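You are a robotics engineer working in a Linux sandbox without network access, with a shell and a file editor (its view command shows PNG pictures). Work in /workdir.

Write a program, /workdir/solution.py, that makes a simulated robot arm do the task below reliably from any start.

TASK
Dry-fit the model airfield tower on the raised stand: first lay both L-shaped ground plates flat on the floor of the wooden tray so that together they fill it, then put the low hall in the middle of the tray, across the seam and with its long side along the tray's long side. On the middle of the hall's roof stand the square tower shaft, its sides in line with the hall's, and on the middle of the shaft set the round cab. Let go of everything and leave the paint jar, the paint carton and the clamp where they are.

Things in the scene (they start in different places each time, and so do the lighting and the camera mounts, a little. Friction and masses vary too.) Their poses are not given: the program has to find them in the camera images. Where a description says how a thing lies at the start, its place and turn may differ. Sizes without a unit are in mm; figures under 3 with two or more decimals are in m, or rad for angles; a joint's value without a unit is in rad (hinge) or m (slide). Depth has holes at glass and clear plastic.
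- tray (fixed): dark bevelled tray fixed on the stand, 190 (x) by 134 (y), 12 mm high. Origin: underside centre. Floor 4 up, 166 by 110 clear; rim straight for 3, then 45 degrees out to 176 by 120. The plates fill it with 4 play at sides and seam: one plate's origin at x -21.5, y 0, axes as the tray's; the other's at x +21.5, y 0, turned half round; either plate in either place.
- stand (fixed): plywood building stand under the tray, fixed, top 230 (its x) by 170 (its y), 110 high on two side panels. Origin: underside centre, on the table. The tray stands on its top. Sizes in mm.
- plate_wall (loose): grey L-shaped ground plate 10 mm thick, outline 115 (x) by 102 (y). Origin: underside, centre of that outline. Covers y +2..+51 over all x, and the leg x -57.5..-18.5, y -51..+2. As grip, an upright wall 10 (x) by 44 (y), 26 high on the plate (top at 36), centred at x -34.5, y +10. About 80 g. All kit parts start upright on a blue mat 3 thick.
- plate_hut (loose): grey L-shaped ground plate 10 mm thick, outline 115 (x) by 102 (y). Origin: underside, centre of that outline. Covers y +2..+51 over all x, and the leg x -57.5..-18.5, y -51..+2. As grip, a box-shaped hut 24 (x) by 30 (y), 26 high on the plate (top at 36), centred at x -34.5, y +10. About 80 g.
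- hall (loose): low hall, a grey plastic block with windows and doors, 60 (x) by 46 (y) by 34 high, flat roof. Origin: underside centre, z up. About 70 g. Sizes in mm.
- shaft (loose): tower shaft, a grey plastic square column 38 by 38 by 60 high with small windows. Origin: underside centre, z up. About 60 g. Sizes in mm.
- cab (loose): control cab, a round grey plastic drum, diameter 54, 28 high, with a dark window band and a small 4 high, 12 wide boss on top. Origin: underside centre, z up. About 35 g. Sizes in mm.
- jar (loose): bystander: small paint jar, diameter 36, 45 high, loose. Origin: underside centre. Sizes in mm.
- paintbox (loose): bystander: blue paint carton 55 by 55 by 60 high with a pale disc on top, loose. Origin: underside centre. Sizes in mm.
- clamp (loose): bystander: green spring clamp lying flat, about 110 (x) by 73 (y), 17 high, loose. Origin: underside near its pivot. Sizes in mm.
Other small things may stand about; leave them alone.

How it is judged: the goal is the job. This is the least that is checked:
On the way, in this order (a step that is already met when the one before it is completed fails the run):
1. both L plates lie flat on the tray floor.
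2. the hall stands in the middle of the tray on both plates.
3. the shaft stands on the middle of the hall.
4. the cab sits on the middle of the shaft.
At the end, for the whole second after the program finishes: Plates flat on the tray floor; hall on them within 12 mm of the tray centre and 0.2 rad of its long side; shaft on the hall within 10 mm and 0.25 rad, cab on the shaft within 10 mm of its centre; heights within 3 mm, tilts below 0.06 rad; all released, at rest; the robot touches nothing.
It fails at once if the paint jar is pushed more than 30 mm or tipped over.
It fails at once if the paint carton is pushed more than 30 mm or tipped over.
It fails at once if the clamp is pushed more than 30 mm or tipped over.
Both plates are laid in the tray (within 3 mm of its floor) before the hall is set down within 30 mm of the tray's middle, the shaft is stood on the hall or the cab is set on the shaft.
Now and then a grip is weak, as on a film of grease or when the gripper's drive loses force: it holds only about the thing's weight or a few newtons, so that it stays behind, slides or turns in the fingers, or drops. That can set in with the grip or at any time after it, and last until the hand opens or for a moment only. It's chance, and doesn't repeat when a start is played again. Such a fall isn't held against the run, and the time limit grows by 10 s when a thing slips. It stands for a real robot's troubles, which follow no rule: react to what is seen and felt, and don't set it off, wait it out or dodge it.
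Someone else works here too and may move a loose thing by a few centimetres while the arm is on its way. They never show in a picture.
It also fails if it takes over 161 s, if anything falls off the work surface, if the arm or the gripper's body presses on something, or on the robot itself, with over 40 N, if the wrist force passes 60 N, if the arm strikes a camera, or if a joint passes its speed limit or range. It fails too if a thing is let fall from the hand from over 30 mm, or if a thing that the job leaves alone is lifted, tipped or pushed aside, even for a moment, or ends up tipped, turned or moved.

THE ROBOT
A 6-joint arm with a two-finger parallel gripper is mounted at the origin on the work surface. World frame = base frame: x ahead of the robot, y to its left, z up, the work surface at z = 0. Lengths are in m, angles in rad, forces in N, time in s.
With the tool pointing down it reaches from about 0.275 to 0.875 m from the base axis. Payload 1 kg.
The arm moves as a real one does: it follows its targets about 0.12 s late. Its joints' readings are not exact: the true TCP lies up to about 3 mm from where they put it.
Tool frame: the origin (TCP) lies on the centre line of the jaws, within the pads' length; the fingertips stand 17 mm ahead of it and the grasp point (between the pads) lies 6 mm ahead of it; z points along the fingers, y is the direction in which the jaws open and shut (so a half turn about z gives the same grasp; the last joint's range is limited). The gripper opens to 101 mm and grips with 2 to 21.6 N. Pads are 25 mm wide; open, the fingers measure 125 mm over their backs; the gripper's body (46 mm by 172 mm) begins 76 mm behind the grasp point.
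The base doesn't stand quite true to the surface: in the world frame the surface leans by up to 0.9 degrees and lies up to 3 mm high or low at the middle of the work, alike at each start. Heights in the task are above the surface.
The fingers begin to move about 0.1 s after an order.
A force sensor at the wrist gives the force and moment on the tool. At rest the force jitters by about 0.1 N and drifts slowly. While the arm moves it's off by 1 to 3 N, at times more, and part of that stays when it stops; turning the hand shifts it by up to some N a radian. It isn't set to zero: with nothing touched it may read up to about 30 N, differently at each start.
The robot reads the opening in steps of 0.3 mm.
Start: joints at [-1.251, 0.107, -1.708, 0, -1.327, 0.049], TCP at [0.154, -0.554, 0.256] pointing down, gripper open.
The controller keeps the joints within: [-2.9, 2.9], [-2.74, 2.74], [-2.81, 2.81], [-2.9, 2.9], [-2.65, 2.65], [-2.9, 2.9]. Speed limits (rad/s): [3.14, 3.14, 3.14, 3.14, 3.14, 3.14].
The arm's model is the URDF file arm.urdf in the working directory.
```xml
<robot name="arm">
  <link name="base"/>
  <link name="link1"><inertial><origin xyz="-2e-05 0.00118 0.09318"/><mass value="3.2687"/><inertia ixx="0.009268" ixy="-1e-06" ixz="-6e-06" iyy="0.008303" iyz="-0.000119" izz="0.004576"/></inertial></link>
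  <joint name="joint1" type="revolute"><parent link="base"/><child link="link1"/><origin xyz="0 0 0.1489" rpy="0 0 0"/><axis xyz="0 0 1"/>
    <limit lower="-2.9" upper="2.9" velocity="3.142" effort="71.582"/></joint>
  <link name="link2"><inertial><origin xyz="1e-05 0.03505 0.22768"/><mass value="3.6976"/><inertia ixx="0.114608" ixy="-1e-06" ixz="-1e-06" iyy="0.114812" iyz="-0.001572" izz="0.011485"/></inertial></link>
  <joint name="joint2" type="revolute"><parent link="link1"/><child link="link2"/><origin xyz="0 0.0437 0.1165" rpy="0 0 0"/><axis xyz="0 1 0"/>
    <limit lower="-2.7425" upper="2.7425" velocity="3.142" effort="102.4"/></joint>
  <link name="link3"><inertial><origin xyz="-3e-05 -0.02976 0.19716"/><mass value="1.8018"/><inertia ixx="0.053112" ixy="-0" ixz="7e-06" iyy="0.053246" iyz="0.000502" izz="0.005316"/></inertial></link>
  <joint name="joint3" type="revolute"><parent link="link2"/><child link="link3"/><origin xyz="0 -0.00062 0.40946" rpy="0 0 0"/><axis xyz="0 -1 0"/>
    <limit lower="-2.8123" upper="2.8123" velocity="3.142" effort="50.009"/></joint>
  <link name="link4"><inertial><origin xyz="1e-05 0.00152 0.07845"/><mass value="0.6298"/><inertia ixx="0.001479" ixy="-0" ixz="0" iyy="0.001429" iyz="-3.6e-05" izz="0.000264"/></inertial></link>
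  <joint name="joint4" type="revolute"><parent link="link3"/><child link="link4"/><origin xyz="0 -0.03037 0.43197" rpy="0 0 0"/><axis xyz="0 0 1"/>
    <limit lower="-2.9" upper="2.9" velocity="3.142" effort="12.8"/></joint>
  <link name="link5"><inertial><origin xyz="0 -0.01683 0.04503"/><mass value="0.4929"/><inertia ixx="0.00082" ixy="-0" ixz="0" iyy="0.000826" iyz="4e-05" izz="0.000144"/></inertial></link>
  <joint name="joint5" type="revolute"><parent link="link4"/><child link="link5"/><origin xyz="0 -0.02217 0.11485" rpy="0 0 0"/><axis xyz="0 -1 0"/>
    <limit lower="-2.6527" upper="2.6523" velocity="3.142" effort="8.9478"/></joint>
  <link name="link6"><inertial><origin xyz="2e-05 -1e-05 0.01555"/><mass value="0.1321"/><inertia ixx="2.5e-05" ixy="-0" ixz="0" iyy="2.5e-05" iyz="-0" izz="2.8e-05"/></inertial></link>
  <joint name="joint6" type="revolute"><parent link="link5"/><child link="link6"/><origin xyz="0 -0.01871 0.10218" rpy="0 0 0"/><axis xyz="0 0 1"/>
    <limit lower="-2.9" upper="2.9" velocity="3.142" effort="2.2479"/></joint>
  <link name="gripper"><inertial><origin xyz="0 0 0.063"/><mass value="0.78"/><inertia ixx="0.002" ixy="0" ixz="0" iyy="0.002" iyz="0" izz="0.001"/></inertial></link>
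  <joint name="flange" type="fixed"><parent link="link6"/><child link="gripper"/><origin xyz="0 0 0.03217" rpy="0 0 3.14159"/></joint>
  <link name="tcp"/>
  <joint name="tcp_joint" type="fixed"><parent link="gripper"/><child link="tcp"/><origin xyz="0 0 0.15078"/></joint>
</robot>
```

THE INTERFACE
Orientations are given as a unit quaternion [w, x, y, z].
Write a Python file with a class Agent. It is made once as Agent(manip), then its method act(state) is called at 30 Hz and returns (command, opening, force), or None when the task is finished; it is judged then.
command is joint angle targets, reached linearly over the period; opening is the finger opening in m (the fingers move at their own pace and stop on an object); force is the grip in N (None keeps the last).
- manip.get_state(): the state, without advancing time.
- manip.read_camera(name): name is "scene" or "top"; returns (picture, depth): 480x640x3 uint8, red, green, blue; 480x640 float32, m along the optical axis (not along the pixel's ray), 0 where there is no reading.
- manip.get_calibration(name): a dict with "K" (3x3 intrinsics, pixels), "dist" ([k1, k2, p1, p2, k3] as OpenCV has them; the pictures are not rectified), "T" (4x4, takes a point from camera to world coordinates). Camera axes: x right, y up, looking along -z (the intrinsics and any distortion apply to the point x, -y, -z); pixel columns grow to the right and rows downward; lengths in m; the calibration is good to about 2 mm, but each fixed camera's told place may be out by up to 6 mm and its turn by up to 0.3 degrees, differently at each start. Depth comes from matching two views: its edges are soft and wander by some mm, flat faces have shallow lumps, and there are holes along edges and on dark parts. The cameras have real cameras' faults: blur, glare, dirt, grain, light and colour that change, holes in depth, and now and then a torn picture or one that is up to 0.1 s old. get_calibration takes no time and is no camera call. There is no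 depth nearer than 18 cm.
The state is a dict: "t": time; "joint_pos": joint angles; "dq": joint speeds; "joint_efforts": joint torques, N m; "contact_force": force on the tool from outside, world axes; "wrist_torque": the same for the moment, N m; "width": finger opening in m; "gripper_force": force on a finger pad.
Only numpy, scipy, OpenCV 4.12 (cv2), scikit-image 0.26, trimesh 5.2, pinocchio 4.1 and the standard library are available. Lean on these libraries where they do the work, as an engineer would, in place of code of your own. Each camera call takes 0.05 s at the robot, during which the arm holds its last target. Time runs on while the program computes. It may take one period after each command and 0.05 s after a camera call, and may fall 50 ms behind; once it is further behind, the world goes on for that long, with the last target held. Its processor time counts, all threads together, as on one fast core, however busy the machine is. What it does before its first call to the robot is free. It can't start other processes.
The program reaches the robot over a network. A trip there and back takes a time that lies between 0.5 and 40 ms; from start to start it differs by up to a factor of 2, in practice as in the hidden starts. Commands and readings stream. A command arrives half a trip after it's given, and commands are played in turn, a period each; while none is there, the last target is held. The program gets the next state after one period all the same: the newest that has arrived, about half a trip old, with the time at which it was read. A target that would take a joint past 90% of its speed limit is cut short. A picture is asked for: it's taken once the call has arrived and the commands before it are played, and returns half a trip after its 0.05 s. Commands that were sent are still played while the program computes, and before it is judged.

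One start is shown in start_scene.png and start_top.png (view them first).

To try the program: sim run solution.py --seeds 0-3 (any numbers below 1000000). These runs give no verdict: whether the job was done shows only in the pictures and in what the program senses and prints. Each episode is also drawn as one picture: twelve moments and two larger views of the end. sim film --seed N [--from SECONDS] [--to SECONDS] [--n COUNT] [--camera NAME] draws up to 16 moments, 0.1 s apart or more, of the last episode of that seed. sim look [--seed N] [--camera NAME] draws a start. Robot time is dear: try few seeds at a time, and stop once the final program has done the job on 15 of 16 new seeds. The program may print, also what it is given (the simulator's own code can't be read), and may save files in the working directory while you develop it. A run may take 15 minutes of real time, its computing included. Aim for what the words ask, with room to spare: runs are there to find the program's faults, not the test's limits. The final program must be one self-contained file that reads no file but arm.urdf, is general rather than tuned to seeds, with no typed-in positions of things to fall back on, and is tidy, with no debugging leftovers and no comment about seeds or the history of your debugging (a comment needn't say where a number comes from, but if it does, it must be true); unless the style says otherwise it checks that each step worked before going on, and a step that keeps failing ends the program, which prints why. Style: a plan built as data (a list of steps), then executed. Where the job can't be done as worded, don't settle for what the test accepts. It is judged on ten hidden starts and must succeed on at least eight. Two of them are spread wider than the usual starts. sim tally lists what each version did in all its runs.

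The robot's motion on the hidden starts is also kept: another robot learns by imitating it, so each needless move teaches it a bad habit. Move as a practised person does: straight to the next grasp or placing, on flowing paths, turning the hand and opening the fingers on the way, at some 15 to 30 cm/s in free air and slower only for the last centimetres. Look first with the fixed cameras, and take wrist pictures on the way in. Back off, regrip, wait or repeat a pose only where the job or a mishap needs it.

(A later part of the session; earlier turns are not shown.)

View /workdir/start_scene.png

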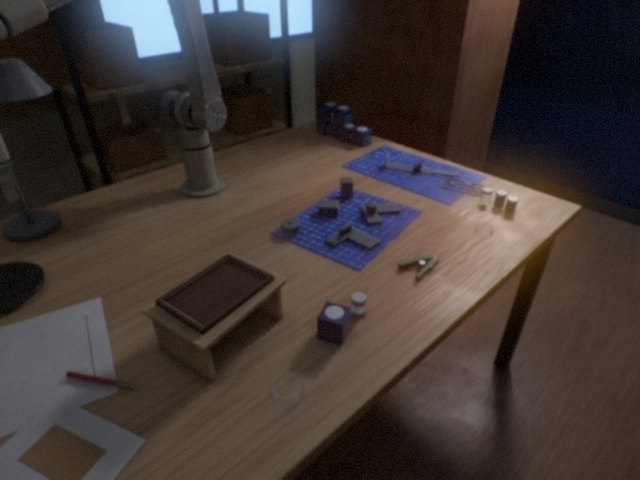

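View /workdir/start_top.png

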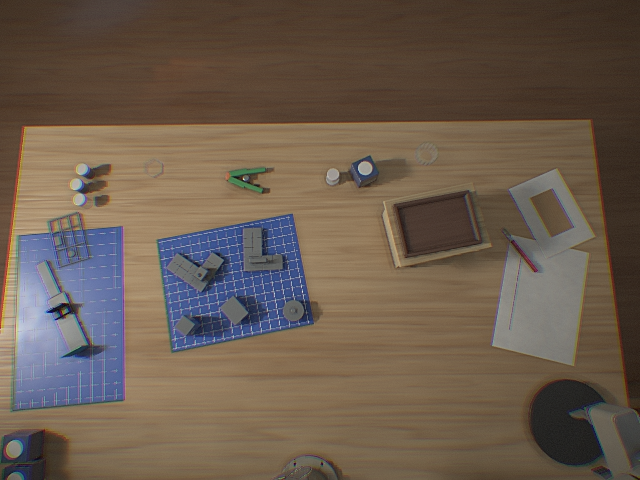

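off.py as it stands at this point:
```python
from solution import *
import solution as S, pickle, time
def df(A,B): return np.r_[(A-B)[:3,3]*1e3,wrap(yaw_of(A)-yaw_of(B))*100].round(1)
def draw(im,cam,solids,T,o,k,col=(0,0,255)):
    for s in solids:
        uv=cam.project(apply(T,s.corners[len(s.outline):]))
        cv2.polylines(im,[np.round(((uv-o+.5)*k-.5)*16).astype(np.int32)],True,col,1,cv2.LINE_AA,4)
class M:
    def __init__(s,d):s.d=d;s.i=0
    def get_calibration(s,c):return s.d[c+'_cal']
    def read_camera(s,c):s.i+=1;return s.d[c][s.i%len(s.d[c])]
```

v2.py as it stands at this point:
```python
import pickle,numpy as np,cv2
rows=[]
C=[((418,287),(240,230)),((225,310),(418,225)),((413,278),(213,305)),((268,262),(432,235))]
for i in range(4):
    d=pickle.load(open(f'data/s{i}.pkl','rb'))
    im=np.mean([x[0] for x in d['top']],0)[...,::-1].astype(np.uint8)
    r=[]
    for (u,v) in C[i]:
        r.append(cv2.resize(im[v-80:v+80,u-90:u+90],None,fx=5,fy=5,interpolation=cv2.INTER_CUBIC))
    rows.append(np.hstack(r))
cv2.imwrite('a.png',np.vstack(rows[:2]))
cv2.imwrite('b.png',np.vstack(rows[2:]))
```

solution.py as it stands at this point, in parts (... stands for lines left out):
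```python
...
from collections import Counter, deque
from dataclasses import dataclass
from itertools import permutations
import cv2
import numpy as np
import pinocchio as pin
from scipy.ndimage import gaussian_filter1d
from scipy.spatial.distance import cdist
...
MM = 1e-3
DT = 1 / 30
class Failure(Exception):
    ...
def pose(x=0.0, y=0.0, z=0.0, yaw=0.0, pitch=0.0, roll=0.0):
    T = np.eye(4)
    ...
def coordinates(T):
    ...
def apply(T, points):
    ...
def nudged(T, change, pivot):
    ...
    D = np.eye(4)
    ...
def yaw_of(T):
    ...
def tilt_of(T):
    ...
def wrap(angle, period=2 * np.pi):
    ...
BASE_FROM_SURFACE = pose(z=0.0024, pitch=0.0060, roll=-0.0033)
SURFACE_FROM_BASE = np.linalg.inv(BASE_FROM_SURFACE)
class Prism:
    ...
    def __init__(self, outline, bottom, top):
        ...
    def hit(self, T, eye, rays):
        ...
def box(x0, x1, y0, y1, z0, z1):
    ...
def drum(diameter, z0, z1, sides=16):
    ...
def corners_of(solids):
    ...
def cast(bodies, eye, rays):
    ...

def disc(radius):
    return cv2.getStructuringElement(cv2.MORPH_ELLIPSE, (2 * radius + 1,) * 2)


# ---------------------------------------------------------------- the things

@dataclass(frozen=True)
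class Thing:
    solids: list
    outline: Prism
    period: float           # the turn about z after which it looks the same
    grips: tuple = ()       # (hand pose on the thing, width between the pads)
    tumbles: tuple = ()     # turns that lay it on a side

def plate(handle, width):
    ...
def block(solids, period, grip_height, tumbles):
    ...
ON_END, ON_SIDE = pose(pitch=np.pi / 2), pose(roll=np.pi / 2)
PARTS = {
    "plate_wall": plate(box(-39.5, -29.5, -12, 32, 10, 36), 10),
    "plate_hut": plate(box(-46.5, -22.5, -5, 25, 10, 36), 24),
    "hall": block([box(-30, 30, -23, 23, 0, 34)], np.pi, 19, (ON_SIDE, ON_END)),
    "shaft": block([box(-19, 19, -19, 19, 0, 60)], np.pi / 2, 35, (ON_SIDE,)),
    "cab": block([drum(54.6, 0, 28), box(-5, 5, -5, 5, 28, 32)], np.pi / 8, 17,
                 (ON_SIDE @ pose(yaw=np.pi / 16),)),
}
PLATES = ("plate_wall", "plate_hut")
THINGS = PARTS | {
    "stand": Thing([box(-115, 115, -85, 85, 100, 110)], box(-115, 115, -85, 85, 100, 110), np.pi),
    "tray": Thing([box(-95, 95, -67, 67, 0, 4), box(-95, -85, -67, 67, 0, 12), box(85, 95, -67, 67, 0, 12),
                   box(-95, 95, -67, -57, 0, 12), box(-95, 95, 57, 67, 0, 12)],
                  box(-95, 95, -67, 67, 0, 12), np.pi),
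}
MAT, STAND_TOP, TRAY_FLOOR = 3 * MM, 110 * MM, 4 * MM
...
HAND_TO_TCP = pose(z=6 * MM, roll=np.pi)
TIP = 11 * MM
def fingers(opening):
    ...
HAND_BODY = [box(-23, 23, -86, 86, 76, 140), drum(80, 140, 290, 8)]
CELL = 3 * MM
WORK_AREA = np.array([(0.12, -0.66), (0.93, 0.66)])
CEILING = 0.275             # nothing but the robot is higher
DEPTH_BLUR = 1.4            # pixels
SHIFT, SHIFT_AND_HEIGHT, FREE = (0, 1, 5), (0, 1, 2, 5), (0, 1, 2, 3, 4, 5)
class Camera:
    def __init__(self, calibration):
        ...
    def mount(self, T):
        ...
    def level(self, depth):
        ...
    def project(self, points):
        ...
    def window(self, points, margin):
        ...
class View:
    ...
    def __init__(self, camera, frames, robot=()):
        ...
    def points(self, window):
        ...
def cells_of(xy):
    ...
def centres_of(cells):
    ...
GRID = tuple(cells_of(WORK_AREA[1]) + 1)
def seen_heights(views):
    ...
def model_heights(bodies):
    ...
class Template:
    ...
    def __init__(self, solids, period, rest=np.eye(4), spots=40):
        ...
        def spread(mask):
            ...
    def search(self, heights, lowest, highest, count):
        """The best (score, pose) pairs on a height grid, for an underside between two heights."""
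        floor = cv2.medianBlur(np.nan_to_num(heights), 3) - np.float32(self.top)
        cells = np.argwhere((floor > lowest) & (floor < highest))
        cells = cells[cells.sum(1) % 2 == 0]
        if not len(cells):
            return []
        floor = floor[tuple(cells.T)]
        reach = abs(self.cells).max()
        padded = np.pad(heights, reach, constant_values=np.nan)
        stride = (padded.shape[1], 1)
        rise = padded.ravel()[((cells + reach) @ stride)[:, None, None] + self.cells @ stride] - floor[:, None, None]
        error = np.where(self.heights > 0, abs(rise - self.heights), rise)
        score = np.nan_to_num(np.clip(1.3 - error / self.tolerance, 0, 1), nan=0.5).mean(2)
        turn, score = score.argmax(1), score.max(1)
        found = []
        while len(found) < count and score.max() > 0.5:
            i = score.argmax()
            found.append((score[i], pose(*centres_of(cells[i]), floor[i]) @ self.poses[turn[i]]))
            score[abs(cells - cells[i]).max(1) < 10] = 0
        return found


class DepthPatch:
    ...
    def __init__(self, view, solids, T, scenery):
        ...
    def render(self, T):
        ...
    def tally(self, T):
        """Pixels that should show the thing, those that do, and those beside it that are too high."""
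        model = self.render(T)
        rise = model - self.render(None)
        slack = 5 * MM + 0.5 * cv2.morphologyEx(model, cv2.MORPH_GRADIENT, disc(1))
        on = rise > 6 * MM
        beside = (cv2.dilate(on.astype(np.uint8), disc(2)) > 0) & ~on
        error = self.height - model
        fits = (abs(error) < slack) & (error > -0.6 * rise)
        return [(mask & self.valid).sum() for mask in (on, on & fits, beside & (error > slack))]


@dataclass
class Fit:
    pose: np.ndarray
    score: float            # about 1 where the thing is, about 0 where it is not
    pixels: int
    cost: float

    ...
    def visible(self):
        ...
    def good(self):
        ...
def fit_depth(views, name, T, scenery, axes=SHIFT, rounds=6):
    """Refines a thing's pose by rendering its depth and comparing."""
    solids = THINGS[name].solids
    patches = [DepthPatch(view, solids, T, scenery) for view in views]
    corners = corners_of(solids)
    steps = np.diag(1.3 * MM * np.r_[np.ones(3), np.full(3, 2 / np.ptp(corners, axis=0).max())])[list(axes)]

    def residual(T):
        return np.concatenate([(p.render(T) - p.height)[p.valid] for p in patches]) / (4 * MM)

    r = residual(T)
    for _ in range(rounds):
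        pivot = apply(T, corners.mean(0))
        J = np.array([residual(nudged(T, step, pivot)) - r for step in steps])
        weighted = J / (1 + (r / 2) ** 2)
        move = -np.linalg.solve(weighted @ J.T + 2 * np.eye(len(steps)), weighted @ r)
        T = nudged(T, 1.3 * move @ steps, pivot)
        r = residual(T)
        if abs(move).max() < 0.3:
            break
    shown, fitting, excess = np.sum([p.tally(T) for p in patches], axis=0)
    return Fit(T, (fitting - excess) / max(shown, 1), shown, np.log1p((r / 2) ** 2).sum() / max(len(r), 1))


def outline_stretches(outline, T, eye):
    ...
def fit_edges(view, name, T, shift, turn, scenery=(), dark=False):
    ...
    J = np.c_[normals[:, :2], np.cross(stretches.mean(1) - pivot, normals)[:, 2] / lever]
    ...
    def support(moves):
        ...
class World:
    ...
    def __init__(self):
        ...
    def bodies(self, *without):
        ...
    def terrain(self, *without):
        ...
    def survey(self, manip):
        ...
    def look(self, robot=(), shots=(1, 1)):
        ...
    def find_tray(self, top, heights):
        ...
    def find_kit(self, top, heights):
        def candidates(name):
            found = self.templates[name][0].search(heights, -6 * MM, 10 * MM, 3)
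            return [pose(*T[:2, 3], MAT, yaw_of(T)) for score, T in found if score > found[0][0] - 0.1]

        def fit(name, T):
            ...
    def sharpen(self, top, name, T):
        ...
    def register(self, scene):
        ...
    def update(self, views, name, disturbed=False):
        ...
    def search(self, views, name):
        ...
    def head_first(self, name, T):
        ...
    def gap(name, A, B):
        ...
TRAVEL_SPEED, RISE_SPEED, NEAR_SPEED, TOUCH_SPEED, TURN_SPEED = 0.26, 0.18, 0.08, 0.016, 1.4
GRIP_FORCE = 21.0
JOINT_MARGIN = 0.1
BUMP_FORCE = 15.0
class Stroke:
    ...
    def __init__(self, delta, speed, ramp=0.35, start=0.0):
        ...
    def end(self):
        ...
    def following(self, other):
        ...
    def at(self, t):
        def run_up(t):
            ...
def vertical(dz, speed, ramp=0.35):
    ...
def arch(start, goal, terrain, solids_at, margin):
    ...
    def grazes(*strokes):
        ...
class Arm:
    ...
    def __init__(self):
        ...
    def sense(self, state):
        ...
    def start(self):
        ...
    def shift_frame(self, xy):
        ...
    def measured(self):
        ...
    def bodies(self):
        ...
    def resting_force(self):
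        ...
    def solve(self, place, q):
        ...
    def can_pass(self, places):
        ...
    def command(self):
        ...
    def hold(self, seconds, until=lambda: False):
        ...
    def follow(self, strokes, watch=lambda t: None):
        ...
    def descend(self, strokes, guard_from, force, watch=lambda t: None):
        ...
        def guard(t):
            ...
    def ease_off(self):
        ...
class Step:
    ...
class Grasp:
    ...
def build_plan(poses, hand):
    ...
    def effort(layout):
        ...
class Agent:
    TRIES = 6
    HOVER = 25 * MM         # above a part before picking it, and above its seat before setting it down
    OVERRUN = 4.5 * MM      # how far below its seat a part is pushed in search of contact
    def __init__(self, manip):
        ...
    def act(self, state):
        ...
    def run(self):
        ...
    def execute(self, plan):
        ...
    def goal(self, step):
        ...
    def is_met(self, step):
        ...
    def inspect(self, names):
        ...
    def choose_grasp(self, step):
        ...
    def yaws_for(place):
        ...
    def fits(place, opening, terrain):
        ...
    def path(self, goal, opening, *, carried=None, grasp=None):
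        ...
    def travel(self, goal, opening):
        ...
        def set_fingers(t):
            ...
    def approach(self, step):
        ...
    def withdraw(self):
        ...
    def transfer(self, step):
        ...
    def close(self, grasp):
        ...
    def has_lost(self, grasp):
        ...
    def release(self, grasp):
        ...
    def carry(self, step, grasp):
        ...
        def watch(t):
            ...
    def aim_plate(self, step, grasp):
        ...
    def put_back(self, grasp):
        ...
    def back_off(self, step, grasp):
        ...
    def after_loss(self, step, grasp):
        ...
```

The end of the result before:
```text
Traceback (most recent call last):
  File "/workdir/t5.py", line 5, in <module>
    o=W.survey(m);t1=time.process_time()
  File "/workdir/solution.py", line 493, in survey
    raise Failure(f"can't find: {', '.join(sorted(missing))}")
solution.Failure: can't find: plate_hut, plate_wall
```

```bash
cd /workdir; python - <<'E'
s=open('solution.py').read()
s=s.replace("""        error = np.where(self.heights > 0, abs(rise - self.heights), rise)
""","""        on = self.heights > 0
        sunk = np.nan_to_num(np.clip(rise[..., on] - self.heights[on], -12 * MM, 12 * MM)).mean(2)
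        rise -= sunk[..., None]
        error = np.where(on, abs(rise - self.heights), rise)
""").replace("pose(*centres_of(cells[i]), floor[i])","pose(*centres_of(cells[i]), floor[i] + sunk[i, turn[i]])")
s=s.replace("search(heights, -6 * MM, 10 * MM, 3)","search(heights, -9 * MM, 10 * MM, 3)")
open('solution.py','w').write(s)
E
OMP_NUM_THREADS=1 python t5.py
```

```text
0 [-0.6  3.2] [0.77 0.01 0.07] False [0.89, 0.93, 0.89, 0.86, 0.87, 0.9, 0.86, 0.86, 0.84, 0.85] [-1.6  2.7  0.   1.1]
    plate_wall_hover 0.96 1269 [-1.1  3.8  0.  -1.2] 0.00488654799943764
    plate_wall_held 0.94 1304 [ 4.9 -4.2  0.3  1.4] [ 8.7 -3.4  0.   0. ] [8.1 9.6]
    plate_hut_hover 0.96 1239 [-0.1  3.1  0.   1.4] 0.0036282122547356814
    plate_hut_held 0.91 818 [ 0.2 -5.5  0.6 -1.1] [ 3.4 -4.3  0.   0. ] [4.6 2.1]
    hall_hover 0.95 764 [ 1.2  2.5  0.  -0.1] 0.0027964275143527034
1 [-3.1  3.8] [0.59 0.01 0.07] False [0.89, 0.85, 0.85, 0.87, 0.86, 0.88, 0.9, 0.96, 0.9, 0.94] [-0.2  0.4  0.   1.9]
2 [2.3 0.9] [0.58 0.01 0.1 ] False [0.93, 0.9, 0.84, 0.95, 0.8, 0.97, 0.91, 0.92, 0.81, 0.94] [0.1 1.4 0.  1.7]
3 [1.4 0.1] [0.7  0.01 0.04] True [0.91, 0.86, 0.84, 0.94, 0.88, 0.98, 0.99, 0.95, 0.91, 0.88] [ 1.2 -0.8  0.  -0.6]
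    plate_wall_hover 0.98 1009 [ 1.1 -1.3  0.   1.1] 0.0024699570723754603
    plate_wall_held 0.95 1604 [ 3.1 -0.9  0.4 -0.2] [ 2.7 -1.5  0.   0. ] [4.9 4.1]
    plate_hut_hover 0.95 1175 [ 0.6 -0.8  0.   1.6] 0.0017725328148821896
    plate_hut_held 0.99 1165 [-4.3  0.5 -0.9  1.3] [-6.4  0.9  0.   0. ] [2.9 1.1]
    hall_hover 0.94 627 [-1.1  0.3  0.   4.8] 0.0027836740747457494
4 [-0.1  0.8] [0.55 0.01 0.05] False [0.84, 0.91, 0.94, 0.89, 0.9, 0.99, 0.96, 0.98, 0.94, 0.97] [ 1.9  0.2  0.  -1.2]
5 [-0.4  0.9] [0.6  0.01 0.05] False [0.88, 0.91, 0.81, 0.89, 0.87, 0.98, 0.98, 0.94, 0.87, 0.85] [ 1.4  1.1  0.  -0.2]
6 [-1.2  2.1] [0.65 0.01 0.06] False [0.92, 0.94, 0.79, 0.78, 0.86, 0.99, 0.94, 0.94, 0.89, 0.96] [-0.8  1.2  0.   0.3]
7 [-3.4  0.1] [0.71 0.01 0.04] True [0.9, 0.87, 0.85, 0.86, 0.89, 0.97, 1.0, 0.9, 0.98, 0.9] [0.5 1.4 0.  0.1]
8 [-1.4 -1.2] [0.61 0.01 0.07] False [0.92, 0.9, 0.94, 0.85, 0.81, 0.98, 0.97, 0.88, 0.92, 0.97] [0.2 0.4 0.  0.5]
9 [3.8 1.7] [0.67 0.01 0.06] False [0.84, 0.91, 0.88, 0.94, 0.91, 0.96, 0.98, 0.9, 0.83, 0.95] [-0.1  0.1  0.  -1.5]
10 [ 0.2 -2.9] [0.56 0.01 0.05] False [0.92, 0.92, 0.88, 0.86, 0.92, 0.96, 0.99, 0.95, 0.96, 0.96] [0.4 0.2 0.  0.1]
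11 [0.9 1.9] [0.7  0.01 0.04] True [0.93, 0.92, 0.85, 0.86, 0.93, 0.98, 0.94, 0.97, 0.9, 0.98] [ 0.   1.1  0.  -0.7]
12 [-0.6 -0.8] [0.63 0.01 0.05] False [0.9, 0.85, 0.95, 0.81, 0.82, 0.99, 0.87, 0.97, 0.99, 0.95] [ 0.8  1.7  0.  -1.2]
13 [1.8 0.7] [0.62 0.01 0.07] False [0.9, 0.88, 0.9, 0.78, 0.9, 0.97, 0.99, 0.98, 0.95, 0.92] [-0.2  1.6  0.   2.2]
14 [-0.7  4.4] [0.57 0.01 0.05] False [0.89, 0.9, 0.88, 0.62, 0.88, 0.95, 0.91, 0.88, 0.98, 0.82] [-0.1  0.6  0.   1.1]
15 [1.7 1. ] [0.6  0.01 0.03] True [0.86, 0.84, 0.89, 0.81, 0.89, 0.96, 0.98, 0.94, 0.94, 0.97] [0.8 0.4 0.  0.2]
```

```bash
cd /workdir; python - <<'E'
s=open('solution.py').read()
a=s.index("        slack = 5 * MM + 0.5");b=s.index("@dataclass\nclass Fit")
s=s[:a]+'''        blur = cv2.morphologyEx(model, cv2.MORPH_GRADIENT, disc(1))
        slack = 5 * MM + 0.75 * blur
        on = rise > 6 * MM + 0.75 * blur
        beside = (cv2.dilate(on.astype(np.uint8), disc(4)) > 0) & ~on
        error = self.height - model
        fits = abs(error) < slack
        return [(mask & self.valid).sum() for mask in (on, on & fits, beside & ~fits)]


'''+s[b:]
s=s.replace("those beside it that are too high","those beside it that disagree")
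s=s.replace("(fitting - excess) / max","(fitting - excess / 2) / max")
open('solution.py','w').write(s)
E
cat > t6.py <<'E'
from off import *
W=World();R={}
for i in range(16):
    d=pickle.load(open(f'data/s{i}.pkl','rb'));m=M(d);W.survey(m);v=W.look();P=dict(W.poses)
    for n in PARTS:
      for k,vv in(('top',v[:1]),('both',v),('scene',v[1:])):
        R.setdefault((n,k,'true'),[]).append(fit_depth(vv,n,P[n],W.bodies(n),rounds=1).score)
        R.setdefault((n,k,'shift15'),[]).append(fit_depth(vv,n,pose(.011,.011)@P[n],W.bodies(n),rounds=1).score)
        R.setdefault((n,k,'other'),[]).append(max(fit_depth(vv,n,P[o],W.bodies(n,o),SHIFT_AND_HEIGHT).score for o in PARTS if o!=n and not(o in PLATES and n in PLATES)))
    R.setdefault(('stand',),[]).append(fit_depth(v[1:],'stand',P['stand'],W.bodies('stand'),rounds=1).score)
for k in R: print(k,np.percentile(R[k],[0,10,50,100]).round(2))
E
OMP_NUM_THREADS=1 python t6.py
```

```text
('plate_wall', 'top', 'true') [0.87 0.89 0.93 0.95]
('plate_wall', 'top', 'shift15') [0.58 0.62 0.69 0.75]
('plate_wall', 'top', 'other') [0.05 0.08 0.33 0.46]
('plate_wall', 'both', 'true') [0.91 0.92 0.96 0.97]
('plate_wall', 'both', 'shift15') [0.63 0.71 0.74 0.86]
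('plate_wall', 'both', 'other') [0.1  0.21 0.32 0.45]
('plate_wall', 'scene', 'true') [0.94 0.97 0.99 1.  ]
('plate_wall', 'scene', 'shift15') [0.72 0.76 0.84 0.94]
('plate_wall', 'scene', 'other') [0.25 0.29 0.43 0.68]
('plate_hut', 'top', 'true') [0.86 0.88 0.93 0.95]
('plate_hut', 'top', 'shift15') [0.61 0.67 0.73 0.77]
('plate_hut', 'top', 'other') [0.36 0.37 0.45 0.52]
('plate_hut', 'both', 'true') [0.9  0.92 0.95 0.96]
('plate_hut', 'both', 'shift15') [0.64 0.69 0.76 0.87]
('plate_hut', 'both', 'other') [0.3  0.35 0.4  0.52]
('plate_hut', 'scene', 'true') [0.92 0.95 0.99 1.  ]
('plate_hut', 'scene', 'shift15') [0.66 0.75 0.82 0.95]
('plate_hut', 'scene', 'other') [0.32 0.41 0.54 0.74]
('hall', 'top', 'true') [0.89 0.91 0.95 0.97]
('hall', 'top', 'shift15') [0.44 0.46 0.52 0.61]
('hall', 'top', 'other') [0.62 0.63 0.72 0.8 ]
('hall', 'both', 'true') [0.91 0.92 0.95 0.97]
('hall', 'both', 'shift15') [0.52 0.56 0.62 0.67]
('hall', 'both', 'other') [0.65 0.68 0.73 0.82]
('hall', 'scene', 'true') [0.95 0.96 0.99 1.  ]
('hall', 'scene', 'shift15') [0.62 0.66 0.76 0.89]
('hall', 'scene', 'other') [0.61 0.78 0.85 0.91]
('shaft', 'top', 'true') [0.91 0.92 0.96 0.98]
('shaft', 'top', 'shift15') [0.16 0.19 0.33 0.52]
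('shaft', 'top', 'other') [0.64 0.67 0.75 0.82]
('shaft', 'both', 'true') [0.92 0.94 0.97 0.99]
('shaft', 'both', 'shift15') [0.42 0.42 0.45 0.63]
('shaft', 'both', 'other') [0.74 0.74 0.81 0.87]
('shaft', 'scene', 'true') [0.95 0.96 0.99 1.  ]
('shaft', 'scene', 'shift15') [0.44 0.51 0.61 0.84]
('shaft', 'scene', 'other') [0.78 0.84 0.93 1.  ]
('cab', 'top', 'true') [0.86 0.93 0.95 0.98]
('cab', 'top', 'shift15') [0.46 0.5  0.54 0.7 ]
('cab', 'top', 'other') [0.71 0.74 0.79 0.87]
('cab', 'both', 'true') [0.92 0.93 0.96 0.97]
('cab', 'both', 'shift15') [0.57 0.58 0.63 0.7 ]
('cab', 'both', 'other') [0.76 0.8  0.82 0.85]
('cab', 'scene', 'true') [0.95 0.97 1.   1.  ]
('cab', 'scene', 'shift15') [0.61 0.64 0.76 0.9 ]
('cab', 'scene', 'other') [0.85 0.85 0.9  0.99]
('stand',) [0.83 0.85 0.88 0.97]
```

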